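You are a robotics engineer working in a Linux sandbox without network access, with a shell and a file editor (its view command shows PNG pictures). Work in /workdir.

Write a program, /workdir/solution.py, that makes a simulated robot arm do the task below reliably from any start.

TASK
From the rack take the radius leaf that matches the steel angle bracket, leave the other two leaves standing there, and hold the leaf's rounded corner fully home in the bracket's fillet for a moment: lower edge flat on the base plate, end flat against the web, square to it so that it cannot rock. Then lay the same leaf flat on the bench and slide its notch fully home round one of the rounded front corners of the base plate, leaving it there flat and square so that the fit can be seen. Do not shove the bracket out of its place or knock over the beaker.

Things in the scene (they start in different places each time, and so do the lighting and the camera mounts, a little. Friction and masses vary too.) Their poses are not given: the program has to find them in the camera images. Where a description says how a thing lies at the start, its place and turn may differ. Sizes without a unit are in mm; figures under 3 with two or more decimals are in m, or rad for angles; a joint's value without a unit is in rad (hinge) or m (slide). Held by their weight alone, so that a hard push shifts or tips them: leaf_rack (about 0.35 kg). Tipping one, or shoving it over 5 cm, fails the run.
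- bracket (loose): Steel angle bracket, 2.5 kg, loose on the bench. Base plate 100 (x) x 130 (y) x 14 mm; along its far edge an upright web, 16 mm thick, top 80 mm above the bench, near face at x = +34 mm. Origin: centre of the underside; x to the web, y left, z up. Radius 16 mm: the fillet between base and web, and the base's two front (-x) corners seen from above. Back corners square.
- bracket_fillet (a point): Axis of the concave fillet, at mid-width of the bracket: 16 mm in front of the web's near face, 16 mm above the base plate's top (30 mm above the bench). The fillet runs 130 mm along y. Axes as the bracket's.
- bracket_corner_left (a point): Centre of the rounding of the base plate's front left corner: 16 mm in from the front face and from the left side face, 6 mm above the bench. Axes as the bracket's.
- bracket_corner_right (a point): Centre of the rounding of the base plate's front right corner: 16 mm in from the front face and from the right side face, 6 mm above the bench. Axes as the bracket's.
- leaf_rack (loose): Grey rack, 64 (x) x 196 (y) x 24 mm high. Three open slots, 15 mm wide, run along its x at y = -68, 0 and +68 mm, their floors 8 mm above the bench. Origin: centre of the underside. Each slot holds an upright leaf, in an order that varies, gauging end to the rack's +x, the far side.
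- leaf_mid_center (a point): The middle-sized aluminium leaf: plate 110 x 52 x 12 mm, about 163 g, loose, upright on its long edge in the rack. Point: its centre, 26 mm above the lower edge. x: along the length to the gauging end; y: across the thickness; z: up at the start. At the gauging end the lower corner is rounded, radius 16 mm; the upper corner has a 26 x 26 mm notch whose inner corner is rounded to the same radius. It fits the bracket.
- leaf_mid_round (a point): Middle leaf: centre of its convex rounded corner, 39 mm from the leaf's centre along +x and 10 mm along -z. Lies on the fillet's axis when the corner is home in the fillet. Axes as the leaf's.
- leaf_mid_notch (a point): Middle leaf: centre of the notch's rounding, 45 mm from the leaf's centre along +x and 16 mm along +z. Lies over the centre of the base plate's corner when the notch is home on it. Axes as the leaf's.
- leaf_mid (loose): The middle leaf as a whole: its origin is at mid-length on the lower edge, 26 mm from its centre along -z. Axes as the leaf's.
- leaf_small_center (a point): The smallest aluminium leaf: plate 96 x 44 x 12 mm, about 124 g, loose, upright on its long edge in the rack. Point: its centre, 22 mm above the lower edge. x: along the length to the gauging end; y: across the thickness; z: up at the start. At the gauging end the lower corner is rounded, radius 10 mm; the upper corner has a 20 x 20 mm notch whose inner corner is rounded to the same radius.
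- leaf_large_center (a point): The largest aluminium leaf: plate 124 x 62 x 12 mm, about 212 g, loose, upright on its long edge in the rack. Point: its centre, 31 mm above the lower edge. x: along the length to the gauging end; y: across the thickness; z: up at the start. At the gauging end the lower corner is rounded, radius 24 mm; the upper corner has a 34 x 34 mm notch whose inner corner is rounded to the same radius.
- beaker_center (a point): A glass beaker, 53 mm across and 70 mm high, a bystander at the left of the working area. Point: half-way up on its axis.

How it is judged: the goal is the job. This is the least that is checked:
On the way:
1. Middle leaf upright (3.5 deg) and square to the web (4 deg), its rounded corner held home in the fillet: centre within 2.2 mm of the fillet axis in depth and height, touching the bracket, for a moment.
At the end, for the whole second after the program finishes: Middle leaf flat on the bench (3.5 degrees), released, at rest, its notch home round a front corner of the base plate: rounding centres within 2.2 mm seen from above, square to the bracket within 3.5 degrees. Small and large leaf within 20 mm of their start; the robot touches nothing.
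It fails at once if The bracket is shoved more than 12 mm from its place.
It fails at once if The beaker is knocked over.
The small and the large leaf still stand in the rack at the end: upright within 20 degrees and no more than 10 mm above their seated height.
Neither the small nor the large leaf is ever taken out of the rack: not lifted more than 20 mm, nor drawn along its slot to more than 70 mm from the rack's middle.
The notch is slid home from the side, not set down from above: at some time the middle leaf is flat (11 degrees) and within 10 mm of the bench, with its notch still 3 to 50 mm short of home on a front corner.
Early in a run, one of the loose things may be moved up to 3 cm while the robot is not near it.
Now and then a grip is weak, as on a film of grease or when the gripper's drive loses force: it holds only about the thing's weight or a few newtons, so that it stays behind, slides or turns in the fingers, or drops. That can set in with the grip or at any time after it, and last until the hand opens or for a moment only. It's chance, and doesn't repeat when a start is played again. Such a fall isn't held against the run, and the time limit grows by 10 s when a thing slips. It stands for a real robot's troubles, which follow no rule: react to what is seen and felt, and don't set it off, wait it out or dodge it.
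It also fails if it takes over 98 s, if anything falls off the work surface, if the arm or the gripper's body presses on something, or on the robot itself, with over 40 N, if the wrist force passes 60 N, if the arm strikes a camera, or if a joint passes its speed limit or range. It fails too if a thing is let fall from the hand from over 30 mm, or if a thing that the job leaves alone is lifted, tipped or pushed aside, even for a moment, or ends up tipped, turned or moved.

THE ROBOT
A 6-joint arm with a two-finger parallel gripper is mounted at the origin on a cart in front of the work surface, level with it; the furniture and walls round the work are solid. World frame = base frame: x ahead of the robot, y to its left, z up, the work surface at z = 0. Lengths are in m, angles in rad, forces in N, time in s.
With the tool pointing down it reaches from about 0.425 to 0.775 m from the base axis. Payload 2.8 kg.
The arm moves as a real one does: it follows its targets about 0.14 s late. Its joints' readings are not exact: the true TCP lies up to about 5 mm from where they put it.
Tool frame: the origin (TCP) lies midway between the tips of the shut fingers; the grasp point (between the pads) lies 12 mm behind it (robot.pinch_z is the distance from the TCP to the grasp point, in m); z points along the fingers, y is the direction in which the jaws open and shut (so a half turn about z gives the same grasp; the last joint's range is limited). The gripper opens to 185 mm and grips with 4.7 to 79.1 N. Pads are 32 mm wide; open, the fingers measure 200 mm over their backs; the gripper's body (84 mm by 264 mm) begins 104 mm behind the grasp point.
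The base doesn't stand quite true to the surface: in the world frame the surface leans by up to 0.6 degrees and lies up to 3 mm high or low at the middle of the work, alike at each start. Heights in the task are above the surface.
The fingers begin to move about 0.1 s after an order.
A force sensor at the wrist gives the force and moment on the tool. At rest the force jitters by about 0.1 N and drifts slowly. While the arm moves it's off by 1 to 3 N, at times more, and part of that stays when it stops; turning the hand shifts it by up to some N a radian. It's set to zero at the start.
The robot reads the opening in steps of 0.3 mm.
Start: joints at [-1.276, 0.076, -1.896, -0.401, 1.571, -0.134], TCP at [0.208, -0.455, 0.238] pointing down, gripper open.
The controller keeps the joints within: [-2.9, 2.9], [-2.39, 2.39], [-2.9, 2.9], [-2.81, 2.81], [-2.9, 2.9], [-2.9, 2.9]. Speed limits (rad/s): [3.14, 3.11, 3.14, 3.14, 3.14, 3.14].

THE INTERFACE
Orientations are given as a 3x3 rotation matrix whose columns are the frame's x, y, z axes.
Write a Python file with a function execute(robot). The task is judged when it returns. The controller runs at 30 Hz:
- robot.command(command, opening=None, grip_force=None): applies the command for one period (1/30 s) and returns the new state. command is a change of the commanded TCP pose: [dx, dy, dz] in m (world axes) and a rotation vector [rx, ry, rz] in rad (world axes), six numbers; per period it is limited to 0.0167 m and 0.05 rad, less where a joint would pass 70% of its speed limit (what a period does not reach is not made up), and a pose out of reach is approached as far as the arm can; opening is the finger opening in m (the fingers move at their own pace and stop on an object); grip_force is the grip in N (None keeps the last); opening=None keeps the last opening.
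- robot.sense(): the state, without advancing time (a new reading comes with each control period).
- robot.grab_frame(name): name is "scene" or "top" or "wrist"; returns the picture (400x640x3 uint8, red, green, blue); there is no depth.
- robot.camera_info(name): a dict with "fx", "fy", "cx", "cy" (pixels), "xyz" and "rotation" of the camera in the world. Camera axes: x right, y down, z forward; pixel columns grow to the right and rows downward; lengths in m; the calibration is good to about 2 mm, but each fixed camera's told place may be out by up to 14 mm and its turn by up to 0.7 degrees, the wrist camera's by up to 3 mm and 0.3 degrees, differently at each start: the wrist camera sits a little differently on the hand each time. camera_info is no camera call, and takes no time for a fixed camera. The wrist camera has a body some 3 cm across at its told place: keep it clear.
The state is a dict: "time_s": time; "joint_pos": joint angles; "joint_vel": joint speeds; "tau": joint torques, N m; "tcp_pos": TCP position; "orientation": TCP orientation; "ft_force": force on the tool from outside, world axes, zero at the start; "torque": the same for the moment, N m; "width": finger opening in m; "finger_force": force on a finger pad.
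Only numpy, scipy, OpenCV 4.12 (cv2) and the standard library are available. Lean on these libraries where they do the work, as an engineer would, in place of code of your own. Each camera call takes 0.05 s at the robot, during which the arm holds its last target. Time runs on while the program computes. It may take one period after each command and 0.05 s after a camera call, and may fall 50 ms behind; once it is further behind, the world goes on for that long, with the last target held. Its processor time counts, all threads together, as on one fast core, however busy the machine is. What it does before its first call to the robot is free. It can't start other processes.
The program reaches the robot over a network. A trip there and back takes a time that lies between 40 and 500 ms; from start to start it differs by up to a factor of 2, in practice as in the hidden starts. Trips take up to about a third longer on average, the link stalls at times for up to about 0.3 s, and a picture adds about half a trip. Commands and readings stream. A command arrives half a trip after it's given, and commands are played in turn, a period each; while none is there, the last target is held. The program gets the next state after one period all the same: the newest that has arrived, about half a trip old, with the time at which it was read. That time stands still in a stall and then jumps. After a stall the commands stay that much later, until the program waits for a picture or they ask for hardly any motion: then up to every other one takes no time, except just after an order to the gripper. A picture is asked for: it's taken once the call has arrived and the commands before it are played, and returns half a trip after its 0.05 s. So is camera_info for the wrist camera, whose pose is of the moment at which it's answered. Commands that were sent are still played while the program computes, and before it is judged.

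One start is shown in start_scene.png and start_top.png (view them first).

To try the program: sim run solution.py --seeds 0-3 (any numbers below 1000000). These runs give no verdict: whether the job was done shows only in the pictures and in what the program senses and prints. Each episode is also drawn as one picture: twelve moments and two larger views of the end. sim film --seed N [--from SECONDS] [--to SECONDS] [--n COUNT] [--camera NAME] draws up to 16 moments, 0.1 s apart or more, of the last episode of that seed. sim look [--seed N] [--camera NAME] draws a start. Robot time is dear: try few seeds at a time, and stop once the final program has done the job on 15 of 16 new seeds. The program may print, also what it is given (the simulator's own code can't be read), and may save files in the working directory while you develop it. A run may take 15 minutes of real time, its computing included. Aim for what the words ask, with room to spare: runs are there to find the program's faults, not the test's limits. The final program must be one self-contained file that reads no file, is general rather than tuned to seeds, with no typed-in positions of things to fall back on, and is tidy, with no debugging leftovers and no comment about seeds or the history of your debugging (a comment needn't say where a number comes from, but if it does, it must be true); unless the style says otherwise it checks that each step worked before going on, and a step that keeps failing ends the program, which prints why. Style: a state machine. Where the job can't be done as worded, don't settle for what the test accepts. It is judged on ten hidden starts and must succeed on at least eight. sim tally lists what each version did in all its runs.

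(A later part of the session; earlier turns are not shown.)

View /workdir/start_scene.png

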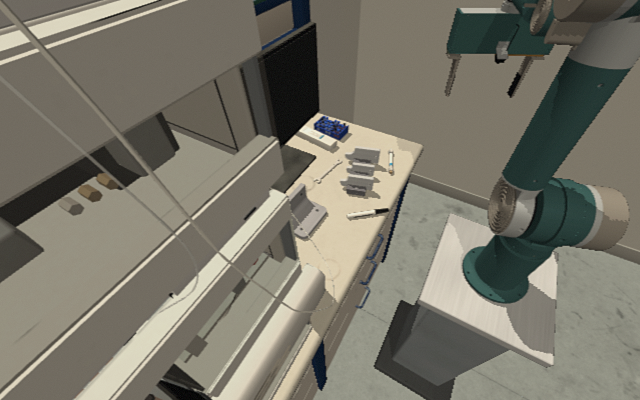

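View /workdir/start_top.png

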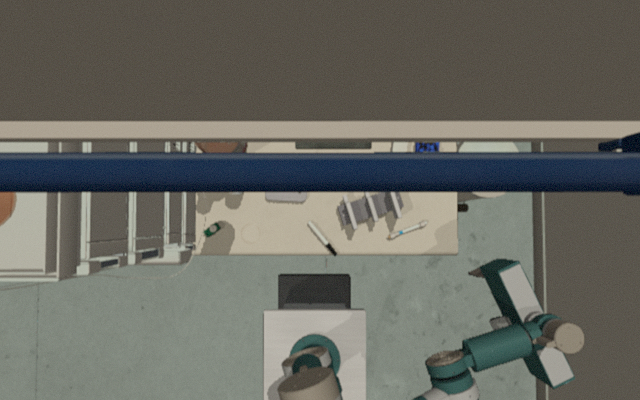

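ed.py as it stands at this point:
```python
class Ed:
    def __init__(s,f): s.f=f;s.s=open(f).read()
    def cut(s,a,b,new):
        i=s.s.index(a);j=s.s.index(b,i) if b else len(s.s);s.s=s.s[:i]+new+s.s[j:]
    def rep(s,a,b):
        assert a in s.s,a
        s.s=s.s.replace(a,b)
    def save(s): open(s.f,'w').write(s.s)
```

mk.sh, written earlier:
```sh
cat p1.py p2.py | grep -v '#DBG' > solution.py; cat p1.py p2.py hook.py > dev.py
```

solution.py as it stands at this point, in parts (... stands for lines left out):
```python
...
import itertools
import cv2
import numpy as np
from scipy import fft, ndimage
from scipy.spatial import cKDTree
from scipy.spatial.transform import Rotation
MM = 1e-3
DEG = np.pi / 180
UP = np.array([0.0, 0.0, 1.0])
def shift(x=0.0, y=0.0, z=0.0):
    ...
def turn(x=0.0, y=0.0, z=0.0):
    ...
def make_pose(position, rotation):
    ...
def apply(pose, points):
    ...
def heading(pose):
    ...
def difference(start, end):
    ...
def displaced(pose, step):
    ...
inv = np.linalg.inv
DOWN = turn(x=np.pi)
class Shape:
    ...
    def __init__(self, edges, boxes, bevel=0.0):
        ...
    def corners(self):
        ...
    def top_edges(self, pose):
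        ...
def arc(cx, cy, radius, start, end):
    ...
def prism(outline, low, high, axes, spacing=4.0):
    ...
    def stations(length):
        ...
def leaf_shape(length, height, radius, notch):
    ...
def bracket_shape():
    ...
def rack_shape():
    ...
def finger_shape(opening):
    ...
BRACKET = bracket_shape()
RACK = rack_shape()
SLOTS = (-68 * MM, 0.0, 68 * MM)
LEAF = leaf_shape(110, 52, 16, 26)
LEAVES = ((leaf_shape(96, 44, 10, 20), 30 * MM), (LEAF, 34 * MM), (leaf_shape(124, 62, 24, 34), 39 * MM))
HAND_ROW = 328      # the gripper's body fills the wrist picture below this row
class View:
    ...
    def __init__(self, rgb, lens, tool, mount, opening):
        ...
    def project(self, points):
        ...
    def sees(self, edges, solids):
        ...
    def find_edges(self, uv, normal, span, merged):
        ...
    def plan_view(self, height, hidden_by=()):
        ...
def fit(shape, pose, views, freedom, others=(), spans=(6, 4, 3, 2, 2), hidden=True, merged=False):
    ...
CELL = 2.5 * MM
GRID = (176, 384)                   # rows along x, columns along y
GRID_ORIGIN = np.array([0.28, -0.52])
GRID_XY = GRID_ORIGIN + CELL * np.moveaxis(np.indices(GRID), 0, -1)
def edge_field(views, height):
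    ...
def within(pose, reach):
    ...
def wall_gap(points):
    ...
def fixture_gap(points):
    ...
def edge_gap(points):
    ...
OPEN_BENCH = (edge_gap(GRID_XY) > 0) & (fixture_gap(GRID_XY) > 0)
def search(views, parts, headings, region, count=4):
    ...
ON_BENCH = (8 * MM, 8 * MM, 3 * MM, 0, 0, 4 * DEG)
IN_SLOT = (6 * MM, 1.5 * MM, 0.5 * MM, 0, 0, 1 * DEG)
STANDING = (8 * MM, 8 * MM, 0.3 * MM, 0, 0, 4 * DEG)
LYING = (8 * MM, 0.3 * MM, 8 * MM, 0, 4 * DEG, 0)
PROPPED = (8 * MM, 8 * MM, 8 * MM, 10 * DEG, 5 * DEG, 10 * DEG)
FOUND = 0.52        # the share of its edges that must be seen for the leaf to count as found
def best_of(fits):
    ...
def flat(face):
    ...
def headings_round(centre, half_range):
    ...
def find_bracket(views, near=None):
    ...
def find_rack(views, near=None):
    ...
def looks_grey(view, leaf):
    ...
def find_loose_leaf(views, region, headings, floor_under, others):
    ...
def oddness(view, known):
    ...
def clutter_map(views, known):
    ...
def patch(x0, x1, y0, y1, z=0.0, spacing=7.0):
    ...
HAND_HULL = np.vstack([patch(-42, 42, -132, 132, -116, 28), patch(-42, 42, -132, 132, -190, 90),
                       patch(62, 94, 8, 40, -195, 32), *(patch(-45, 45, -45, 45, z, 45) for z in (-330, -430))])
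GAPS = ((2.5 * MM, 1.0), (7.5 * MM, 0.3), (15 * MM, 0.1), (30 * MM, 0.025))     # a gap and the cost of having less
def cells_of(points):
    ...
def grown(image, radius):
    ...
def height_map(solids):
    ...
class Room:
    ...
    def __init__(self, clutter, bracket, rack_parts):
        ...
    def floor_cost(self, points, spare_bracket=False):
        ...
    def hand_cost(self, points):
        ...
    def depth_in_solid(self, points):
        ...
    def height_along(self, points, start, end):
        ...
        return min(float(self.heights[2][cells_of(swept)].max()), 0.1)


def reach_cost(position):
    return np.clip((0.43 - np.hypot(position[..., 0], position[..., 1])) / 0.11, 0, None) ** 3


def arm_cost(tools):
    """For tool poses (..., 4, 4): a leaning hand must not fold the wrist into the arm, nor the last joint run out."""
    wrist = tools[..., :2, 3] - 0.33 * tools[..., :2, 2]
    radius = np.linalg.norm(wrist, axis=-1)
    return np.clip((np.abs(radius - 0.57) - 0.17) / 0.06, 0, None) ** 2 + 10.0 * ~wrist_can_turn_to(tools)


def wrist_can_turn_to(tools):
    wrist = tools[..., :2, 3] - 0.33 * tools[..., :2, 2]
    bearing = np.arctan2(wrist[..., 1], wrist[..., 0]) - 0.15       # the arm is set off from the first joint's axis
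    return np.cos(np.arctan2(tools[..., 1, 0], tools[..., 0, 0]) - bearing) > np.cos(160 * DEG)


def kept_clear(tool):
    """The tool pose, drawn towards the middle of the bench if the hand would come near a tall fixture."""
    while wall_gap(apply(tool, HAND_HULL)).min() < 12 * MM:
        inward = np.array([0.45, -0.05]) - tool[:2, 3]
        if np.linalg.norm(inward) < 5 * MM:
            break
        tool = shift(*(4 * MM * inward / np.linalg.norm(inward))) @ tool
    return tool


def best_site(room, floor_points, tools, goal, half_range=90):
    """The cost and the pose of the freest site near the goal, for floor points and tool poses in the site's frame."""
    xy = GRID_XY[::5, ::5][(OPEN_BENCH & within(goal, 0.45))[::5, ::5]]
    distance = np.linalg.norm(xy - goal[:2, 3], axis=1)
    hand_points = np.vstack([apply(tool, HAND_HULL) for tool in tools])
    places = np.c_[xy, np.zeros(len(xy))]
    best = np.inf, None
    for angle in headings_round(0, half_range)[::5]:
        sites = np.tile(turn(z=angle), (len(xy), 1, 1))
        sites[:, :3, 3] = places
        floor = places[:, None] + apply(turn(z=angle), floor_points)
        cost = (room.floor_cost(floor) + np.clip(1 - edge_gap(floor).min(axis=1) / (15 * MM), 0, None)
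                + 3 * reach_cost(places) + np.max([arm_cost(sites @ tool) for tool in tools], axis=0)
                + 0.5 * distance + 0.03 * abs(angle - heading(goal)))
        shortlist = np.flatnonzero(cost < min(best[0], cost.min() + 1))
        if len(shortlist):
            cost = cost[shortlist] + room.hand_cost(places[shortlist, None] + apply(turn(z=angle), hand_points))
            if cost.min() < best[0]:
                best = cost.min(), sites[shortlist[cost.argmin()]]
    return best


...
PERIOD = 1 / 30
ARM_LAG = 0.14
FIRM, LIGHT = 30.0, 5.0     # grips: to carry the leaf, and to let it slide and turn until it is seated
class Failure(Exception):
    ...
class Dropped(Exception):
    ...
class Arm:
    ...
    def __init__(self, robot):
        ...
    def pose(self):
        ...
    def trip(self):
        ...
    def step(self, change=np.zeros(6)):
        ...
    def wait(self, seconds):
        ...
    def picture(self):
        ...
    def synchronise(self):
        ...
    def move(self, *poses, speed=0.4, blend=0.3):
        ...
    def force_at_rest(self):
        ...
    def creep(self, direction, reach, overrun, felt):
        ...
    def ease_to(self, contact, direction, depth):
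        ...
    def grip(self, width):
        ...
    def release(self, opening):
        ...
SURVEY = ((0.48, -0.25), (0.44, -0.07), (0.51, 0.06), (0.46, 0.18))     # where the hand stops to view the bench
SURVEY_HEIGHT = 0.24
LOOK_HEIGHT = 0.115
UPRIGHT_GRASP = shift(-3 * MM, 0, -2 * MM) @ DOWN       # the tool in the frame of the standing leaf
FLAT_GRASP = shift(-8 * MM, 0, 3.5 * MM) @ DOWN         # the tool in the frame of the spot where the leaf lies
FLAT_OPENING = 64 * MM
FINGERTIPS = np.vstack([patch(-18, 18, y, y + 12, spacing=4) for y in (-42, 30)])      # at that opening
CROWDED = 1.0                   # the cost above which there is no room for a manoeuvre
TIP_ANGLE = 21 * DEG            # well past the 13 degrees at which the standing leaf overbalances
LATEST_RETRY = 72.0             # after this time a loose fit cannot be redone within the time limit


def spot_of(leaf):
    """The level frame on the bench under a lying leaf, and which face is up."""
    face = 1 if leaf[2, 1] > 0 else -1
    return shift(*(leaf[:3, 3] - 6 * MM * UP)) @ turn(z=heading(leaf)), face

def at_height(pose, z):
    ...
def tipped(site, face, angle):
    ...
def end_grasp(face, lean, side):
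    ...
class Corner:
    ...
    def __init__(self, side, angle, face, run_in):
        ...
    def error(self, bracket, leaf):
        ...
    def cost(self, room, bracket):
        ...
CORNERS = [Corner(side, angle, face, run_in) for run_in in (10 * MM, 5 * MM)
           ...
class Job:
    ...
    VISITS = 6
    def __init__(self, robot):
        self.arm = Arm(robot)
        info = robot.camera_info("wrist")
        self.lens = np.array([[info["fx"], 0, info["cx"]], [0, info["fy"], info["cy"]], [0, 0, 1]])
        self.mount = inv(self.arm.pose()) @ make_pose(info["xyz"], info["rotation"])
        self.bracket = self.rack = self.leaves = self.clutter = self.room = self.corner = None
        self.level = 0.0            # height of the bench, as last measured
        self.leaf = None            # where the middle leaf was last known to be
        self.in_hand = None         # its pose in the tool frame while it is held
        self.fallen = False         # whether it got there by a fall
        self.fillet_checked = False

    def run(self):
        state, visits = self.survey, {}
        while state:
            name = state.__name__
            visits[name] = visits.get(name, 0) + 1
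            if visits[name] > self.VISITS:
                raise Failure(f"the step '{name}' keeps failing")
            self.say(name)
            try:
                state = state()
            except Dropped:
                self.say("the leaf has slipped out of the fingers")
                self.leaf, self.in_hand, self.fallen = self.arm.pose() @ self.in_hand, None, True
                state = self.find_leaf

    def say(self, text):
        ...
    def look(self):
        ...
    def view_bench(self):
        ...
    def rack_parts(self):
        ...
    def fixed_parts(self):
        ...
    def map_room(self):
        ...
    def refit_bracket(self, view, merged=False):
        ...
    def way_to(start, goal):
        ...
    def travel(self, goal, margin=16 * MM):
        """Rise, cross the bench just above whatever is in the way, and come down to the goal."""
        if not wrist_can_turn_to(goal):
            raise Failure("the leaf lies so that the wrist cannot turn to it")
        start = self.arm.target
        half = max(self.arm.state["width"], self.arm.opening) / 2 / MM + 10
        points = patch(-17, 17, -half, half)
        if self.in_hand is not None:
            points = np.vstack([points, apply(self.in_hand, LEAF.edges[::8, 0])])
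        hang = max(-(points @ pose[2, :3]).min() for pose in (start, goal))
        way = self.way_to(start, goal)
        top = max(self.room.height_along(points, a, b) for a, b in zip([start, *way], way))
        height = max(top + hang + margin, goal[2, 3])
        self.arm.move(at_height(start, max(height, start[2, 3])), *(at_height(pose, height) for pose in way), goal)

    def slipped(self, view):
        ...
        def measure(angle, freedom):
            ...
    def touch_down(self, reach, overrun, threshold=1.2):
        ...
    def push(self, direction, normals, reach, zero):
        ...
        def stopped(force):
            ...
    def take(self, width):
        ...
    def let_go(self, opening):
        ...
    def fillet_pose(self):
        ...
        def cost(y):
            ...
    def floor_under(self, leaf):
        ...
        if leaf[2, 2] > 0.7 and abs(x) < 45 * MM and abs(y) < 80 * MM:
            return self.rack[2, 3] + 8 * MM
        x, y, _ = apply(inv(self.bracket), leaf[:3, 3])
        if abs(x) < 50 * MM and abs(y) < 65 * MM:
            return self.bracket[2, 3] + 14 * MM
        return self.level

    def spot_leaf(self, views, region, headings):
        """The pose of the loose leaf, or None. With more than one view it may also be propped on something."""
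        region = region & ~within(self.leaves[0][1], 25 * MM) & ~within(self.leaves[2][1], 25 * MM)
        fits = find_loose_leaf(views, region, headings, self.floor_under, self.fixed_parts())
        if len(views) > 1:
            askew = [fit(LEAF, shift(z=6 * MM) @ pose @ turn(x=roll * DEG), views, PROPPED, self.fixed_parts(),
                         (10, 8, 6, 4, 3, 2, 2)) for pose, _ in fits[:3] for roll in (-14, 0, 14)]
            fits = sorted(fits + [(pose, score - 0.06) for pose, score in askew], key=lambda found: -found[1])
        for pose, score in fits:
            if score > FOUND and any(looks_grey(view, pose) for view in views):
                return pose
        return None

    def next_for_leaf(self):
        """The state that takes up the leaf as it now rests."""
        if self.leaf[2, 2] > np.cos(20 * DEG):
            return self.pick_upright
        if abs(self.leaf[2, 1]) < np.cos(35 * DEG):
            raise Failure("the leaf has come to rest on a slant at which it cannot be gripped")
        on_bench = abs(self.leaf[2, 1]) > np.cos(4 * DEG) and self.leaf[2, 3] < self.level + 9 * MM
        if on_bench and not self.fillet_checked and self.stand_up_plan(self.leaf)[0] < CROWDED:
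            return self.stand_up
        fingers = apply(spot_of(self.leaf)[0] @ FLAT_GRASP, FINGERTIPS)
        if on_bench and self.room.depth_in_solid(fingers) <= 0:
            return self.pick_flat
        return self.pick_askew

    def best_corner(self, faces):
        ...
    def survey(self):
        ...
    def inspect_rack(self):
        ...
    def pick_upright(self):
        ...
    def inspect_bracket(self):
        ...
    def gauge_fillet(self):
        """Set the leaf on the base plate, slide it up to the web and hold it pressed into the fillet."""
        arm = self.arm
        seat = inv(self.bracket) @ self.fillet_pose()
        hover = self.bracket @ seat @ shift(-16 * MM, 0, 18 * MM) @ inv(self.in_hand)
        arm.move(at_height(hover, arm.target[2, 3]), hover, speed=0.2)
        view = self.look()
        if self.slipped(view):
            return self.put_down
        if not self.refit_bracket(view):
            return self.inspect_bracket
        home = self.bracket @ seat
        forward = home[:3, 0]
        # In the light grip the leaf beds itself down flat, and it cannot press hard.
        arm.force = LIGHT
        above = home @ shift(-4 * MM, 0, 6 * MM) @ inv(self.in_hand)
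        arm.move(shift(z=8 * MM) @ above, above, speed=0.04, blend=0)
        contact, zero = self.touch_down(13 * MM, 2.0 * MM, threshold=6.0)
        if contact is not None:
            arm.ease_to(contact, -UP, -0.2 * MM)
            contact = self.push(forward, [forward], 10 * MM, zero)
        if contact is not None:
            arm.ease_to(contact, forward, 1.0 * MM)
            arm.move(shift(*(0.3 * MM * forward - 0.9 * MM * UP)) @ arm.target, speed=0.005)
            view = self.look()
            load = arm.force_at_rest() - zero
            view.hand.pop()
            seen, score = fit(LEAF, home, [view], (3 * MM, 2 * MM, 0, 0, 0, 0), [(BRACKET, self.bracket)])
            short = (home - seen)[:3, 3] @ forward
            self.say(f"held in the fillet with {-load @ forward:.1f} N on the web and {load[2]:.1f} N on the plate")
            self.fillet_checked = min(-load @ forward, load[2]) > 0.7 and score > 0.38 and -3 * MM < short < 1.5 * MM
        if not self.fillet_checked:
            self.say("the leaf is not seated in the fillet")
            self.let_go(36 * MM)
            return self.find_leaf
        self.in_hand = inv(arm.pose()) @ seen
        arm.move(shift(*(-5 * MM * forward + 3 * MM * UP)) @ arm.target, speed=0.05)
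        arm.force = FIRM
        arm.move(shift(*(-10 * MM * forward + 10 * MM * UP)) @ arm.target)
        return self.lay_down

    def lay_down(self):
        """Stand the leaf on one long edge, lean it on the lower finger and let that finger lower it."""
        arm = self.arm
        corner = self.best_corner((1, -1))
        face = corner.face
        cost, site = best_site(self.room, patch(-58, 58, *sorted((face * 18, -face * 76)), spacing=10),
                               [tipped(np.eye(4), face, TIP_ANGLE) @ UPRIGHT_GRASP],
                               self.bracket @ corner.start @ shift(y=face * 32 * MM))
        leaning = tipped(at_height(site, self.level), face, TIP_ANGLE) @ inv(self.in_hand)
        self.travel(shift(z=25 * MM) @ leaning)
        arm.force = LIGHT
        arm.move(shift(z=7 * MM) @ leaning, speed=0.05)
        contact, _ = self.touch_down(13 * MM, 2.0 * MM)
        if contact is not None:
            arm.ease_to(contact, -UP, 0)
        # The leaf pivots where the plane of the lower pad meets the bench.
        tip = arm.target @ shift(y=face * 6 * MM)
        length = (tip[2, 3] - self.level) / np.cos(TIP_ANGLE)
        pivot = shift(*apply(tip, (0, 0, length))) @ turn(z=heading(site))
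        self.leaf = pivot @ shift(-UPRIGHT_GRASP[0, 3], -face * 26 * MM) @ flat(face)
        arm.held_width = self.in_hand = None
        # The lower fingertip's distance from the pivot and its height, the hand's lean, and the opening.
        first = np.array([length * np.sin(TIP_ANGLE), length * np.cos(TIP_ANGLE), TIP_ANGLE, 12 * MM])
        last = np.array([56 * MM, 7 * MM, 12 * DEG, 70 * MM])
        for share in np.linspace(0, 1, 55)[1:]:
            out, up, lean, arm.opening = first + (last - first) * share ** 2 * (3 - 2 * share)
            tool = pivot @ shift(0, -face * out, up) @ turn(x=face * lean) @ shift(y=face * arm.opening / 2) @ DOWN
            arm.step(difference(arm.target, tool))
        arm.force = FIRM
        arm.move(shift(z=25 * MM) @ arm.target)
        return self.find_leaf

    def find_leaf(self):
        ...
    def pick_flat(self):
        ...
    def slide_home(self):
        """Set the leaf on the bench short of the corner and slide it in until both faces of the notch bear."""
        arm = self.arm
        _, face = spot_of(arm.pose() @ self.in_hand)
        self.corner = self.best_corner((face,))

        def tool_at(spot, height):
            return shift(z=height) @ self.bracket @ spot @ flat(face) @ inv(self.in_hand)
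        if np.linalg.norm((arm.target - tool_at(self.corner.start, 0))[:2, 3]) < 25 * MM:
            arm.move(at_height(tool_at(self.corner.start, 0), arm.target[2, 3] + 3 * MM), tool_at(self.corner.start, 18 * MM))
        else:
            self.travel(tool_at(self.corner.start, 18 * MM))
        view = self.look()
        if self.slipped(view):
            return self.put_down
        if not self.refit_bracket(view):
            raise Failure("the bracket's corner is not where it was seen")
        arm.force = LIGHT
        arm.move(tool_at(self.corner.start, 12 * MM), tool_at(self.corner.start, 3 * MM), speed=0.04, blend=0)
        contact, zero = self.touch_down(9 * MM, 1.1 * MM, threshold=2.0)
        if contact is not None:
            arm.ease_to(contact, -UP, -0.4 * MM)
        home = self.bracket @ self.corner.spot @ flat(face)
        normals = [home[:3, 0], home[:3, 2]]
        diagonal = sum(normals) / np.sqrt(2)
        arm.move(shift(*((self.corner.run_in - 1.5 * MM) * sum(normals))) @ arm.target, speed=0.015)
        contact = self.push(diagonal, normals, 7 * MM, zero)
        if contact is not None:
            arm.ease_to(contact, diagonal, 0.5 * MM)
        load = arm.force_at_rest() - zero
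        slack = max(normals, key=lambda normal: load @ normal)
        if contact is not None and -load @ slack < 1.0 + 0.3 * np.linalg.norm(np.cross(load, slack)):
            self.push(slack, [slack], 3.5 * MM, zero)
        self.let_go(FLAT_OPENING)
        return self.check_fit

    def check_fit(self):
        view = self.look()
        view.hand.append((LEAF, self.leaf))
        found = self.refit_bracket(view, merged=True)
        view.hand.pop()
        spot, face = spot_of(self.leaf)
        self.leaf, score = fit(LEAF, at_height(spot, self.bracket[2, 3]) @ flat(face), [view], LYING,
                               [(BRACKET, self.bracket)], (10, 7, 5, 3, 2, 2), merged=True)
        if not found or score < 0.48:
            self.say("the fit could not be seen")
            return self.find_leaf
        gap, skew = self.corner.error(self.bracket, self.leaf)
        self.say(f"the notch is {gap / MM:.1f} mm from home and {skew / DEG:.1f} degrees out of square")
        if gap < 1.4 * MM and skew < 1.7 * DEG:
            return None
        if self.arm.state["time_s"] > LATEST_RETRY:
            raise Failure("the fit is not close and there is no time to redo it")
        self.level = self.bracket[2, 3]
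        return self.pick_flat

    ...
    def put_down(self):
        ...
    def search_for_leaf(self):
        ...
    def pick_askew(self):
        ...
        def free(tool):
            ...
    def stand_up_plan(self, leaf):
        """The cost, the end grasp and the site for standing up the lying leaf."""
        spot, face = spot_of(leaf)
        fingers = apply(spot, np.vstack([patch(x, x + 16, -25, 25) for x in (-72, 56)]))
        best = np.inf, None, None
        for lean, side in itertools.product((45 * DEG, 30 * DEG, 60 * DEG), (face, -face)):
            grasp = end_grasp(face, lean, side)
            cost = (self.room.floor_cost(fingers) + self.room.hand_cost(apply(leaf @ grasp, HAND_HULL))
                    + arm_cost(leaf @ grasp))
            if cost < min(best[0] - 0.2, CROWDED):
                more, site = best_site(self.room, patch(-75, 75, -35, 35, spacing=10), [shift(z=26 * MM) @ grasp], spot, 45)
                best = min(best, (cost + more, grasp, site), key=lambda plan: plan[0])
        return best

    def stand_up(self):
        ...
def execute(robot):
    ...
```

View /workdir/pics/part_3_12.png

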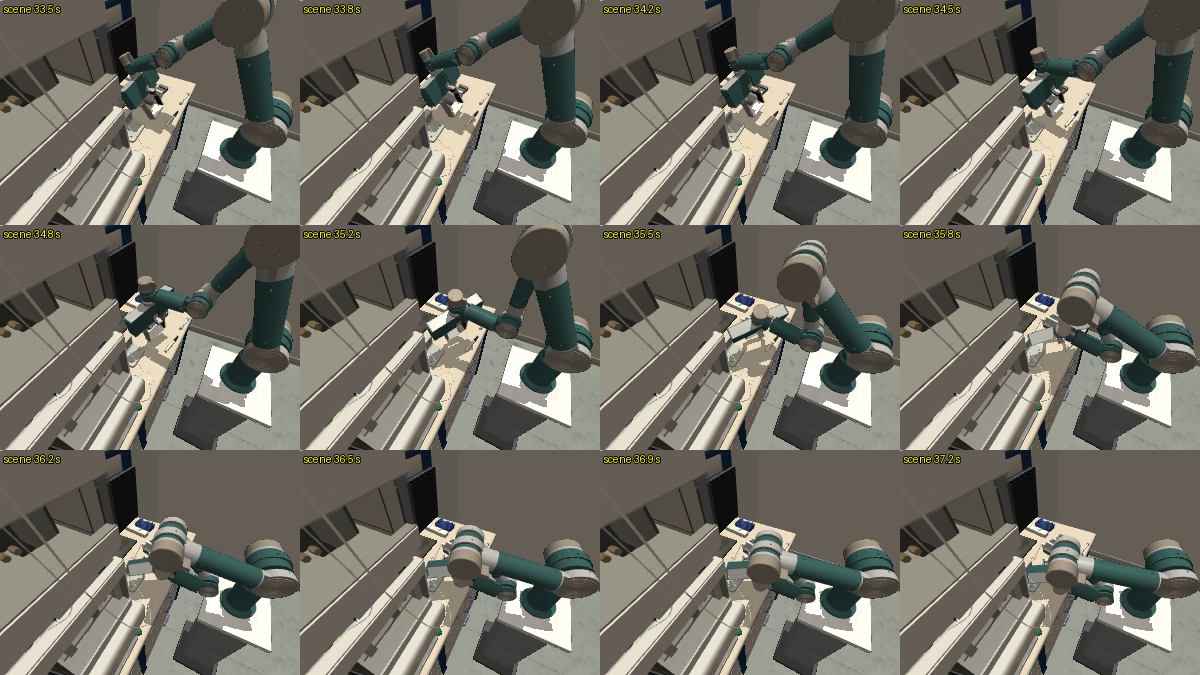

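```bash
cd /workdir && python3 - <<'E'
import pickle,numpy as np
np.set_printoptions(precision=2,suppress=True,linewidth=170)
L=pickle.load(open('d/run_381314.pkl','rb'))
for T,s in L['steps'][::8]+L['steps'][-3:]:
    if s['time_s']>30: print('%.2f'%s['time_s'],T[:3,2],T[:3,0],s['joint_pos'], np.hypot(*(T[:2,3]-.33*T[:2,2])).round(2), s['ft_force'])
E
sim film --seed 12 --from 36.6 --to 37.3 --n 2 --camera top; sim film --seed 12 --from 36.6 --to 37.3 --n 2 --camera wrist
```

```text
30.10 [-0.5  -0.   -0.87] [ 0.87  0.   -0.5 ] [-0.17  0.62 -1.78 -0.31  1.49 -0.15] 0.61 [ 0.47 -0.86  0.22]
30.41 [-0.5  -0.   -0.87] [ 0.87  0.   -0.5 ] [-0.17  0.62 -1.78 -0.31  1.49 -0.15] 0.61 [ 0.36 -1.    0.26]
30.68 [-0.5  -0.   -0.87] [ 0.87  0.   -0.5 ] [-0.17  0.62 -1.78 -0.31  1.49 -0.15] 0.61 [ 0.19 -0.76  0.27]
30.95 [-0.5  -0.   -0.87] [ 0.87  0.   -0.5 ] [-0.17  0.62 -1.78 -0.32  1.49 -0.15] 0.61 [ 0.22 -0.7   0.25]
31.20 [-0.5  -0.   -0.87] [ 0.87  0.   -0.5 ] [-0.17  0.62 -1.78 -0.32  1.49 -0.15] 0.61 [ 0.4  -0.75  0.33]
31.42 [-0.5  -0.   -0.87] [ 0.87  0.   -0.5 ] [-0.17  0.62 -1.78 -0.32  1.49 -0.15] 0.61 [ 0.42 -0.84  0.41]
31.73 [-0.5  -0.   -0.87] [ 0.87  0.   -0.5 ] [-0.17  0.63 -1.78 -0.32  1.49 -0.15] 0.61 [ 0.17 -0.88  1.17]
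32.02 [-0.5  -0.   -0.87] [ 0.87  0.   -0.5 ] [-0.17  0.63 -1.78 -0.32  1.49 -0.15] 0.61 [-1.68 -0.45  6.97]
32.25 [-0.5  -0.   -0.87] [ 0.87  0.   -0.5 ] [-0.17  0.63 -1.78 -0.32  1.49 -0.15] 0.61 [-2.57 -0.01 10.17]
32.54 [-0.5  -0.   -0.87] [ 0.87  0.   -0.5 ] [-0.17  0.63 -1.78 -0.32  1.49 -0.15] 0.61 [ 0.61 -1.39  8.41]
32.82 [-0.5  -0.   -0.87] [ 0.87  0.   -0.5 ] [-0.17  0.63 -1.78 -0.32  1.49 -0.15] 0.61 [ 1.73 -1.73  8.15]
33.08 [-0.5  -0.   -0.87] [ 0.87  0.   -0.5 ] [-0.17  0.63 -1.78 -0.32  1.49 -0.15] 0.61 [ 1.66 -1.72  8.26]
33.33 [-0.48 -0.01 -0.88] [ 0.88 -0.02 -0.48] [-0.17  0.59 -1.77 -0.26  1.49 -0.15] 0.61 [ 0.49 -0.17 -3.21]
33.60 [-0.41 -0.03 -0.91] [ 0.91 -0.08 -0.41] [-0.17  0.52 -1.73 -0.16  1.49 -0.15] 0.58 [ 0.47 -0.43 -1.05]
33.88 [-0.31 -0.06 -0.95] [ 0.94 -0.16 -0.29] [-0.17  0.48 -1.77 -0.22  1.48 -0.11] 0.55 [ 1.02 -1.36 -1.77]
34.12 [-0.18 -0.12 -0.98] [ 0.96 -0.26 -0.14] [-0.17  0.44 -1.87 -0.35  1.48 -0.06] 0.51 [ 1.26 -0.24 -1.64]
34.42 [-0.03 -0.21 -0.98] [ 0.93 -0.35  0.04] [-0.16  0.39 -2.05 -0.61  1.45  0.05] 0.47 [-0.34 -0.99 -1.55]
34.63 [ 0.11 -0.31 -0.95] [ 0.87 -0.43  0.24] [-0.14  0.37 -2.2  -0.85  1.42  0.14] 0.42 [ 0.72 -0.83 -1.3 ]
34.95 [ 0.23 -0.42 -0.88] [ 0.77 -0.48  0.43] [-0.09  0.42 -2.4  -1.29  1.34  0.31] 0.39 [-0.01 -0.96 -1.04]
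35.22 [ 0.33 -0.52 -0.79] [ 0.64 -0.5   0.59] [-0.03  0.58 -2.54 -1.72  1.23  0.47] 0.38 [-0.22 -0.58 -1.7 ]
35.47 [ 0.39 -0.61 -0.69] [ 0.5  -0.49  0.72] [ 0.04  0.8  -2.61 -2.11  1.1   0.62] 0.37 [-0.03 -0.43 -1.16]
35.73 [ 0.42 -0.69 -0.6 ] [ 0.38 -0.47  0.8 ] [ 0.11  1.03 -2.62 -2.42  0.95  0.77] 0.38 [-0.56 -1.24 -1.81]
35.98 [ 0.43 -0.73 -0.53] [ 0.29 -0.44  0.85] [ 0.18  1.18 -2.58 -2.57  0.82  0.89] 0.38 [-0.32  0.06 -2.16]
36.27 [ 0.43 -0.75 -0.5 ] [ 0.25 -0.43  0.87] [ 0.23  1.29 -2.52 -2.64  0.68  1.  ] 0.38 [ 0.2   0.04 -1.66]
36.33 [ 0.43 -0.75 -0.5 ] [ 0.25 -0.43  0.87] [ 0.24  1.31 -2.51 -2.65  0.66  1.03] 0.38 [-0.03  0.32 -2.27]
36.82 [ 0.43 -0.75 -0.5 ] [ 0.25 -0.43  0.87] [ 0.27  1.37 -2.45 -2.66  0.58  1.09] 0.38 [ 0.22 -0.18 -0.41]
37.03 [ 0.43 -0.75 -0.5 ] [ 0.25 -0.43  0.87] [ 0.27  1.43 -2.41 -2.67  0.58  1.1 ] 0.38 [ 23.25  -5.3  -12.66]
37.00 [ 0.43 -0.75 -0.5 ] [ 0.25 -0.43  0.87] [ 0.27  1.41 -2.42 -2.67  0.58  1.1 ] 0.38 [ 4.48 -2.31 -3.65]
37.03 [ 0.43 -0.75 -0.5 ] [ 0.25 -0.43  0.87] [ 0.27  1.43 -2.41 -2.67  0.58  1.1 ] 0.38 [ 23.25  -5.3  -12.66]
37.03 [ 0.43 -0.75 -0.5 ] [ 0.25 -0.43  0.87] [ 0.27  1.43 -2.41 -2.67  0.58  1.1 ] 0.38 [ 23.25  -5.3  -12.66]
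picture: /workdir/pics/part_4_12.png
picture: /workdir/pics/part_5_12.png
```

```bash
cd /workdir && cat > kin.py <<'E'
import pickle,numpy as np,glob
from scipy.optimize import least_squares
np.set_printoptions(precision=3,suppress=True,linewidth=170)
Q=[];P=[];Z=[]
for f in glob.glob('d/run_*.pkl'):
    L=pickle.load(open(f,'rb'))
    if 'steps' not in L: continue
    q=np.array([s['joint_pos'] for T,s in L['steps']]); 
    if len(q): print(f,q.min(0),q.max(0))
    for T,s in L['steps'][::10]:
        Q.append(s['joint_pos']);P.append(s['tcp_pos']);Z.append(np.array(s['orientation'])[:,2])
Q,P,Z=map(np.array,(Q,P,Z))
def res(p):
    h,a,b,c,d,e,g=p
    r=a*np.sin(Q[:,1])+b*np.sin(Q[:,1]-Q[:,2])+c*np.sin(Q[:,1]-Q[:,2]+Q[:,3])+g*np.cos(Q[:,1]-Q[:,2]+Q[:,3])
    z=h+a*np.cos(Q[:,1])+b*np.cos(Q[:,1]-Q[:,2])+c*np.cos(Q[:,1]-Q[:,2]+Q[:,3])-g*np.sin(Q[:,1]-Q[:,2]+Q[:,3])
    W=np.c_[r*np.cos(Q[:,0])-d*np.sin(Q[:,0]),r*np.sin(Q[:,0])+d*np.cos(Q[:,0]),z]
    return (W+e*Z-P).ravel()
s=least_squares(res,[.2,.4,.4,.2,.07,.33,0]);print(s.x,np.abs(s.fun).max())
E
python3 kin.py
```

```text
d/run_410442.pkl [-1.276 -0.075 -2.507 -1.737  1.405 -2.191] [ 0.408  0.885 -1.762 -0.376  1.585  1.812]
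d/run_380976.pkl [-1.276 -0.075 -2.55  -2.256  1.494 -1.785] [ 0.238  0.93  -1.762 -0.376  1.64   0.237]
d/run_377717.pkl [-1.276 -0.076 -2.774 -2.194  1.438 -1.365] [ 0.238  0.934 -1.762 -0.376  1.575  0.237]
d/run_385167.pkl [-1.276 -0.075 -2.491 -1.561  1.206 -0.702] [ 0.238  0.727 -1.762 -0.376  1.573  0.237]
d/run_379727.pkl [-1.276 -0.075 -2.591 -2.334  1.408 -1.784] [ 0.417  1.262 -1.762 -0.376  2.615  1.643]
d/run_379673.pkl [-1.276 -0.076 -2.462 -1.527  1.567 -2.154] [ 0.259  0.641 -1.762 -0.252  1.629  0.237]
d/run_404712.pkl [-1.276 -0.075 -2.736 -2.61   1.567 -0.605] [ 0.241  1.107 -1.762 -0.376  1.655  1.55 ]
d/run_393402.pkl [-1.276 -0.075 -2.408 -1.272  1.57  -0.605] [ 0.238  0.682 -1.762 -0.376  1.572  0.278]
d/run_381314.pkl [-1.276 -0.076 -2.623 -2.671  0.575 -1.836] [ 0.274  1.426 -1.669 -0.05   1.584  1.097]
d/run_372502.pkl [-1.276 -0.075 -2.562 -1.906  1.078 -2.146] [ 0.334  1.133 -1.629 -0.232  2.62   1.953]
d/run_389045.pkl [-1.276 -0.075 -2.393 -1.506  1.57  -0.605] [ 0.279  0.654 -1.762 -0.376  1.938  0.279]
[ 0.264  0.364  0.278  0.212  0.067  0.28  -0.   ] 3.3306690738754696e-16
```

```bash
cd /workdir && cat > kin2.py <<'E'
import pickle,numpy as np,glob,itertools
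np.set_printoptions(precision=2,suppress=True,linewidth=170)
body=np.array([(x,y,z,1) for x in(-.042,.042) for y in (-.132,.132) for z in (-.116,-.19)]+[(0.094,0.025,-0.195,1)])
def ik(T):
    W=T[...,:3,3]-0.280*T[...,:3,2]
    r=np.sqrt(np.maximum(W[...,0]**2+W[...,1]**2-0.067**2,1e-6))
    b=np.arctan2(W[...,1],W[...,0])-np.arctan2(0.067,r)
    def plane(v): return v[...,0]*np.cos(b)+v[...,1]*np.sin(b)+1j*v[...,2]
    wrist=plane(W)-0.264j
    ax=plane(T[...,:3,2]); ax=ax/abs(ax)
    j4=wrist-0.212*1j*ax
    D=abs(j4)
    elbow=0.364*j4/D*np.exp(1j*np.arccos(np.clip((0.364**2+D**2-0.278**2)/(2*0.364*D),-1,1)))
    fore=(j4-elbow)/0.278
    pts=np.array([plane((T@p)[...,:3])-0.264j for p in body])
    loc=(pts-elbow)/fore
    gap=abs(loc-np.clip(loc.real,0,0.278)).min(axis=0)
    return b,np.angle(fore/elbow),-np.angle(1j*ax/fore),gap,j4
for f in glob.glob('d/run_*.pkl'):
    L=pickle.load(open(f,'rb'))
    q=np.array([s['joint_pos'] for T,s in L['steps']])
    T=np.tile(np.eye(4),(len(q),1,1)); T[:,:3,3]=[s['tcp_pos'] for _,s in L['steps']];T[:,:3,:3]=[s['orientation'] for _,s in L['steps']]
    b,q3,q4,gap,j4=ik(T); i=gap.argmin()
    print(f,abs(b-q[:,0]).max().round(3),abs(q3-q[:,2]).max().round(3),abs(q4-q[:,3]).max().round(3),'gap',gap[i].round(3),L['steps'][i][1]['time_s'].__round__(1),T[i,:3,3]*1e3,q[i],abs(j4).min().round(3))
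E
python3 kin2.py
```

```text
d/run_410442.pkl 0.0 0.001 0.003 gap 0.116 16.7 [ 492.24 -251.06   98.61] [-0.59  0.45 -1.99 -0.87  1.57 -1.88] 0.217
d/run_380976.pkl 0.001 0.001 0.003 gap 0.116 26.4 [507.61  -5.95  32.07] [-0.18  0.93 -2.54 -2.26  1.64 -1.74] 0.205
d/run_377717.pkl 0.001 0.002 0.005 gap 0.115 28.5 [506.99 -77.34  52.38] [-0.22  0.8  -2.5  -2.06  1.46 -1.29] 0.145
d/run_385167.pkl 0.0 0.001 0.003 gap 0.131 10.5 [ 448.15 -331.26  115.18] [-0.76  0.42 -1.96 -0.81  1.57 -0.7 ] 0.221
d/run_379727.pkl 0.001 0.001 0.007 gap 0.068 46.1 [515.02 -60.14  12.86] [-0.75  1.26 -2.45 -2.2   2.61  1.63] 0.193
d/run_379673.pkl 0.0 0.001 0.003 gap 0.116 26.1 [424.22 110.38 120.29] [ 0.06  0.21 -2.06 -0.47  1.63 -1.18] 0.229
d/run_404712.pkl 0.001 0.001 0.005 gap 0.116 24.4 [439.46 142.17 122.9 ] [ 0.13  0.41 -2.66 -1.82  1.63  1.33] 0.155
d/run_393402.pkl 0.0 0.001 0.002 gap 0.136 2.7 [ 480.1  -250.5   240.82] [-0.61  0.18 -1.76 -0.38  1.57 -0.6 ] 0.244
d/run_381314.pkl 0.0 0.001 0.004 gap 0.023 37.0 [466.59 -43.    46.73] [ 0.27  1.43 -2.41 -2.67  0.58  1.1 ] 0.185
d/run_372502.pkl 0.001 0.001 0.005 gap 0.079 47.7 [529.88 190.27  22.87] [-0.24  1.13 -2.29 -1.91  2.62  1.62] 0.201
d/run_389045.pkl 0.001 0.001 0.003 gap 0.136 2.7 [ 479.98 -250.71  240.83] [-0.61  0.18 -1.76 -0.38  1.57 -0.6 ] 0.248
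```

```bash
cd /workdir && cp p2.py p2.bak && python3 - <<'E'
from ed import Ed
e=Ed('p2.py')
s=open('p2.py').read()
a=s.index('def arm_cost(tools):'); b=s.index('def kept_clear(tool):')
e.rep(s[a:b],'''SHOULDER_HEIGHT, UPPER_ARM, FOREARM, WRIST_LINK, WRIST_OFFSET, WRIST_TO_TCP = 0.264, 0.364, 0.278, 0.212, 0.067, 0.280
BODY_CORNERS = np.array(list(itertools.product((-42, 42), (-132, 132), (-116, -190)))) * MM


def arm_cost(tools):
    """For tool poses (..., 4, 4): how near the arm comes to the ends of its joints' ranges, or to itself.

    Points in the arm's upright plane are complex numbers: distance out + i * height.
    """
    wrist = tools[..., :3, 3] - WRIST_TO_TCP * tools[..., :3, 2]
    radius = np.maximum(np.hypot(wrist[..., 0], wrist[..., 1]), WRIST_OFFSET)
    bearing = np.arctan2(wrist[..., 1], wrist[..., 0]) - np.arcsin(WRIST_OFFSET / radius)

    def in_plane(v):
        return v[..., 0] * np.cos(bearing) + v[..., 1] * np.sin(bearing) + 1j * v[..., 2]

    def beyond(value, easy, limit):
        return np.clip((value - easy) / (limit - easy), 0, None) ** 2
    shoulder = 1j * SHOULDER_HEIGHT
    link = 1j * np.exp(1j * np.angle(in_plane(tools[..., :3, 2])))
    span = in_plane(wrist) - WRIST_LINK * link - shoulder
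    rise = np.arccos(np.clip((UPPER_ARM ** 2 + abs(span) ** 2 - FOREARM ** 2) / (2 * UPPER_ARM * abs(span)), -1, 1))
    upper_arm = UPPER_ARM * np.exp(1j * (np.angle(span) + rise))
    forearm = (span - upper_arm) / FOREARM
    body = np.array([in_plane(tools[..., :3, 3] + tools[..., :3, :3] @ corner) for corner in BODY_CORNERS])
    body = (body - shoulder - upper_arm) / forearm
    body_gap = abs(body - np.clip(body.real, 0, FOREARM)).min(axis=0)
    last_joint = np.arccos(np.clip((in_plane(tools[..., :3, 0]) / link).real, -1, 1))
    return (beyond(span.real, 0.16, 0.12) + beyond(abs(span), 0.56, 0.62) + beyond(body_gap, 0.085, 0.06)
            + beyond(abs(np.angle(link / forearm)), 2.35, 2.75) + beyond(last_joint, 2.6, 2.8))


''')
e.rep('''        if not wrist_can_turn_to(goal):
            raise Failure("the leaf lies so that the wrist cannot turn to it")
''','''        if arm_cost(goal) > OUT_OF_REACH:
            raise Failure("the leaf lies so that the arm cannot get to it")
''')
e.rep('''CROWDED = 1.0                   # the cost above which there is no room for a manoeuvre
''','''CROWDED = 1.0                   # the cost above which there is no room for a manoeuvre
OUT_OF_REACH = 3.0              # the arm's cost above which it cannot take up a pose
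''')
e.rep('''LATEST_RETRY = 72.0             # after this time a loose fit cannot be redone within the time limit
''','''TIME_LIMIT, SLIP_ALLOWANCE = 98.0, 10.0
REDO_TIME = 23.0                # what it takes to grip the lying leaf and slide it home again
''')
e.rep('''        self.fillet_checked = False

    def run''','''        self.fillet_checked = False
        self.deadline = TIME_LIMIT

    def run''')
e.rep('''None, True
                state = self.find_leaf''','''None, True
                self.deadline = TIME_LIMIT + SLIP_ALLOWANCE
                state = self.find_leaf''')
e.rep('if self.arm.state["time_s"] > LATEST_RETRY:','if self.arm.state["time_s"] + REDO_TIME > self.deadline:')
e.rep('def best_site(room, floor_points, tools, goal, half_range=90):','def best_site(room, floor_points, tools, goal):')
e.rep('headings_round(0, half_range)[::5]','headings_round(0, 90)[::5]')
e.rep('''[shift(z=26 * MM) @ grasp], spot, 45)
                best = min(best, (cost + more, grasp, site), key=lambda plan: plan[0])''','''[rest @ grasp], spot)
                start, end = (at_height(pose @ grasp, 0.08) for pose in (leaf, site @ rest))
                way = np.array([displaced(start, share * difference(start, end)) for share in np.linspace(0, 1, 9)])
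                best = min(best, (cost + more + arm_cost(way).max(), grasp, site), key=lambda plan: plan[0])''')
e.rep('''        spot, face = spot_of(leaf)
        fingers =''','''        spot, face = spot_of(leaf)
        rest = shift(z=26 * MM)
        fingers =''')
e.rep('''            fits = sorted(fits + [(pose, score - 0.06) for pose, score in askew], key=lambda found: -found[1])''',
'''            fits += [(pose, score - 0.06) for pose, score in askew if not self.lies_on_bench(pose)]
            fits.sort(key=lambda found: -found[1])''')
e.rep('''    def spot_leaf(self''','''    def lies_on_bench(self, leaf):
        return abs(leaf[2, 1]) > np.cos(4 * DEG) and leaf[2, 3] < self.level + 9 * MM

    def spot_leaf(self''')
e.rep('''        on_bench = abs(self.leaf[2, 1]) > np.cos(4 * DEG) and self.leaf[2, 3] < self.level + 9 * MM
''','''        on_bench = self.lies_on_bench(self.leaf)
''')
s=open('p2.py').read()
a=s.index('        load = arm.force_at_rest() - zero\n        print("   load"'); b=s.index('        self.let_go(FLAT_OPENING)\n        return self.check_fit')
e.rep(s[a:b],'''        for _ in range(3):
            load = arm.force_at_rest() - zero
            print("   load", np.array([-load @ n for n in [*normals, -UP]])) #DBG
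            slack = max(normals, key=lambda normal: load @ normal)
            if contact is None or -load @ slack > 1.0 + 0.3 * np.linalg.norm(np.cross(load, slack)):
                break
            contact = self.push(slack, [slack], 3.5 * MM, zero)
''')
e.rep('cost, site = best_site(self.room, patch(-58','_, site = best_site(self.room, patch(-58')
e.rep('''                               [tipped(np.eye(4), face, TIP_ANGLE) @ UPRIGHT_GRASP],
                               self.bracket''','''                            [tipped(np.eye(4), face, TIP_ANGLE) @ UPRIGHT_GRASP],
                            self.bracket''')
e.rep('round(cost, 2)) #DBG\n        leaning','round(_, 2)) #DBG\n        leaning')
e.save()
E
sh mk.sh; grep -n wrist_can p2.py; python3 - <<'E'
import pickle,glob,numpy as np,time
import solution as S
for f in glob.glob('d/run_*.pkl'):
    L=pickle.load(open(f,'rb'))
    T=np.array([T for T,s in L['steps']]); c=S.arm_cost(T); i=c.argmax()
    print(f,c.max().round(2),round(L['steps'][i][1]['time_s'],1),np.round(T[i,:3,3]*1e3),np.round(L['steps'][i][1]['joint_pos'],2), S.arm_cost(T[i]))
for r in (.33,.35,.37,.4,.7,.78): print(r,[S.arm_cost(S.shift(r,0,z)@S.DOWN).round(2) for z in (0,.03,.12,.24)])
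E
```

```text
d/run_410442.pkl 0.0 0.2 [ 208. -454.  238.] [-1.28  0.08 -1.9  -0.4   1.57 -0.13] 0.0
d/run_380976.pkl 0.0 0.1 [ 208. -454.  238.] [-1.28  0.08 -1.9  -0.4   1.57 -0.13] 0.0
d/run_377717.pkl 0.17 43.8 [355.  73.  76.] [-0.1   0.18 -2.54 -1.14  1.57 -0.6 ] 0.16635510994898903
d/run_385167.pkl 0.0 0.1 [ 208. -454.  238.] [-1.28  0.08 -1.9  -0.4   1.57 -0.13] 0.0
d/run_379727.pkl 0.42 45.7 [515. -61.  12.] [-0.75  1.26 -2.45 -2.2   2.61  1.63] 0.42256716871199423
d/run_379673.pkl 0.0 0.2 [ 208. -454.  238.] [-1.28  0.08 -1.9  -0.4   1.57 -0.13] 0.0
d/run_404712.pkl 0.43 27.8 [432. 152.  23.] [ 0.18  1.1  -2.71 -2.6   1.6   1.49] 0.42746945711232226
d/run_393402.pkl 0.0 0.1 [ 208. -454.  238.] [-1.28  0.08 -1.9  -0.4   1.57 -0.13] 0.0
d/run_381314.pkl 7.34 37.0 [467. -44.  18.] [ 0.27  1.4  -2.43 -2.67  0.58  1.1 ] 7.338574499433273
d/run_372502.pkl 0.06 47.5 [528. 190.  19.] [-0.24  1.13 -2.29 -1.9   2.62  1.62] 0.05862762767059779
d/run_389045.pkl 0.0 0.1 [ 208. -454.  238.] [-1.28  0.08 -1.9  -0.4   1.57 -0.13] 0.0
0.33 [np.float64(1.49), np.float64(1.49), np.float64(1.49), np.float64(1.49)]
0.35 [np.float64(0.51), np.float64(0.51), np.float64(0.51), np.float64(0.51)]
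0.37 [np.float64(0.04), np.float64(0.04), np.float64(0.04), np.float64(0.04)]
0.4 [np.float64(0.0), np.float64(0.0), np.float64(0.0), np.float64(0.0)]
0.7 [np.float64(0.0), np.float64(0.0), np.float64(0.0), np.float64(0.0)]
0.78 [np.float64(0.01), np.float64(0.01), np.float64(0.13), np.float64(1.01)]
```

```bash
cd /workdir && sed -i 's/beyond(last_joint, 2.6, 2.8)/beyond(last_joint, 2.6, 2.76)/' p2.py && sh mk.sh && sim run devA.py --seeds 12,15 | grep -v drawn
```

```text
seed 12: ran (92.52 s, 1.84 s of it while the program computed)
  peaks (forces smoothed over 0.04 s; joint_speed as a share of its limit): {'wrist_N': 23.2, 'joint_speed': 0.43}
  printed:
    tag 381314
      0.0 s  survey
        [527.11 109.66  -3.19] -0.1 0.69 [ 530.6  -205.99   -4.21] 0.69 trip 0.33
      7.3 s  inspect_rack
        [ 529.51 -206.98   -0.31] 0.8 [ 519.64 -274.17   33.67]
     10.7 s  pick_upright
     13.0 s  inspect_bracket
     13.0 s  lay_down
        corners [-0.13, 1.39, 0.15, -0.15, -0.06, 1.4, 0.03, -0.07]
       site [430. -33.   0.] 89.99999999999999 0.04
       touch down [ 7.13 25.67] [-0.18  0.52  1.76]
     21.7 s  find_leaf
       fits [([456.0, -33.0, 6.0], [0.0, 1.0, 0.0], 90, 0.78), ([456.0, -33.0, 6.0], [0.0, -1.0, 0.0], 91, 0.56), ([456.0, -3.0, 6.0], [-0.0, -1.0, 0.0], 90, 0.47)]
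       stand up 0.7272933072748637
     23.3 s  stand_up
       stand up 0.7272933072748637
       touch down [6.44 5.5 ] [-0.4   0.53  2.66]
       touch down [ 3.76 14.06] [-0.24  0.22  1.63]
     42.9 s  find_leaf
       fits [([457.0, -374.0, 26.0], [0.0, 0.0, 1.0], -15, 0.89), ([480.0, -381.0, 26.0], [0.0, 0.0, 1.0], -15, 0.62), ([428.0, -366.0, 26.0], [0.0, 0.0, 1.0], -16, 0.49)]
     46.6 s  pick_upright
     49.0 s  inspect_bracket
       in hand [-2.13 -0.17 -0.86] 0.8 turned 0.1 0.81 29.9
        [526.26 110.83   0.08] -0.4 0.74
     52.1 s  gauge_fillet
       in hand [ 0.07 -0.14 -0.42] 0.84 turned 0.5 0.86 29.9
       bracket [524.6  110.68   0.53] -0.4 0.68
       touch down [ 3.7  41.74] [-1.81  0.14  8.16]
       push 6.16777127931125 [2.45 1.02]
     61.9 s  held in the fillet with 7.8 N on the web and 10.4 N on the plate
       short -1.2608741769146639 0.78
     62.4 s  lay_down
        corners [-0.13, 1.57, 0.68, -0.15, -0.06, 1.56, 0.03, -0.07]
       site [430. -33.   0.] 89.99999999999999 0.05
       touch down [ 8.38 25.53] [-0.62  0.65  3.55]
     71.2 s  find_leaf
       fits [([457.0, -32.0, 6.0], [0.0, 1.0, 0.0], 90, 0.79), ([457.0, -32.0, 6.0], [0.0, -1.0, 0.0], 91, 0.62), ([457.0, -56.0, 6.0], [0.0, -1.0, 0.0], 91, 0.47)]
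     72.7 s  pick_flat
       touch down [ 4.81 -0.78] [-4.08  0.61  4.68]
     79.1 s  slide_home
        corners [-0.13, 1.57, 0.68, -0.15, -0.06, 1.56, 0.03, -0.07]
       in hand [ 0.58  0.77 -0.94] 0.82 turned 0.2 0.82 30.0
       bracket [525.32 110.52  -0.21] -1.1 0.72
       touch down [3.7  1.49] [-0.9  -0.12  2.84]
       push 1.0709598619266896 [ 1.87  0.61 -0.1 ]
       load [ 6.16  1.66 -0.52]
       push 2.685175942712004 [4.85 1.16]
       load [6.5  6.28 2.33]
     90.2 s  check_fit
       bracket [526.84 109.36  -2.4 ] -0.5 0.72
       score 0.78
     91.0 s  the notch is 0.5 mm from home and 0.3 degrees out of square
seed 15: ran (88.57 s, 3.26 s of it while the program computed)
  peaks (forces smoothed over 0.04 s; joint_speed as a share of its limit): {'wrist_N': 18.87, 'joint_speed': 0.27}
  printed:
    tag 389045
      0.0 s  survey
        [490.49  35.58  -2.93] -33.0 0.74 [ 439.94 -311.35   -2.6 ] 0.72 trip 0.24
      6.9 s  inspect_rack
        [ 439.4  -313.46   -1.53] 0.8 [ 418.92 -378.01   32.68]
     10.5 s  pick_upright
     12.7 s  inspect_bracket
     12.7 s  lay_down
        corners [-0.15, -0.1, 4.0, 2.43, -0.07, -0.02, 3.93, 2.38]
       site [455. 218.   0.] 0.0 0.04
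       touch down [ 5.61 26.95] [-1.04  0.19  3.12]
     20.8 s  find_leaf
       fits [([455.0, 195.0, 6.0], [0.0, 1.0, 0.0], 0, 0.72), ([464.0, 195.0, 6.0], [0.0, -1.0, 0.0], 1, 0.55), ([454.0, 194.0, 6.0], [0.0, -1.0, 0.0], 0, 0.52)]
       stand up 2.051275617412874
     22.2 s  pick_flat
       touch down [3.87 0.15] [-2.14 -0.78  3.03]
     27.4 s  put_down
       touch down [3.36 2.52] [-0.81  0.19  3.35]
     31.8 s  find_leaf
       fits [([455.0, 194.0, 6.0], [0.0, 1.0, 0.0], 0, 0.75), ([464.0, 194.0, 6.0], [0.0, -1.0, 0.0], -1, 0.58), ([464.0, 194.0, 6.0], [-0.0, 1.0, 0.0], -1, 0.57)]
       stand up 2.0509007015099088
     33.0 s  pick_flat
       touch down [3.99 0.15] [-1.69 -0.52  2.7 ]
     38.4 s  put_down
       touch down [3.32 2.34] [-0.99 -0.21  3.05]
     42.8 s  find_leaf
       fits [([455.0, 194.0, 6.0], [0.0, 1.0, 0.0], 0, 0.73), ([464.0, 194.0, 6.0], [0.0, -1.0, 0.0], -1, 0.58), ([464.0, 194.0, 6.0], [-0.0, 1.0, 0.0], -1, 0.58)]
       stand up 2.0507903252060644
     44.0 s  pick_flat
       touch down [4.   0.15] [-2.31 -0.72  3.9 ]
     49.1 s  put_down
       touch down None [-0.45  0.12  1.92]
     53.8 s  find_leaf
       fits [([455.0, 194.0, 6.0], [0.0, 1.0, 0.0], 0, 0.73), ([464.0, 194.0, 6.0], [0.0, -1.0, 0.0], -1, 0.57), ([464.0, 194.0, 6.0], [-0.0, 1.0, 0.0], -1, 0.57)]
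       stand up 2.050805942298815
     55.1 s  pick_flat
       touch down [3.98 0.16] [-1.52 -0.67  2.93]
     60.2 s  put_down
       touch down None [ 2.51 -0.17  0.16]
     65.0 s  find_leaf
       fits [([456.0, 194.0, 6.0], [0.0, 1.0, 0.0], 0, 0.71), ([464.0, 194.0, 6.0], [0.0, -1.0, 0.0], 1, 0.52), ([457.0, 194.0, 6.0], [-0.0, -1.0, 0.0], 0, 0.51)]
       stand up 2.0510680996287984
     66.3 s  pick_flat
       touch down [4.   0.14] [-2.92 -1.11  4.19]
     71.4 s  put_down
       touch down [3.69 1.9 ] [-0.74 -0.31  2.55]
     76.2 s  find_leaf
       fits [([455.0, 194.0, 6.0], [0.0, 1.0, 0.0], 0, 0.71), ([455.0, 194.0, 6.0], [-0.0, -1.0, 0.0], -1, 0.56), ([464.0, 193.0, 6.0], [0.0, -1.0, 0.0], -1, 0.56)]
       stand up 2.0506697290508216
     77.4 s  pick_flat
       touch down [4.   0.13] [-3.61 -1.38  4.49]
     82.5 s  put_down
       touch down [3.74 2.06] [-0.62 -0.27  2.93]
    Giving up: the step 'find_leaf' keeps failing.
2 run
```

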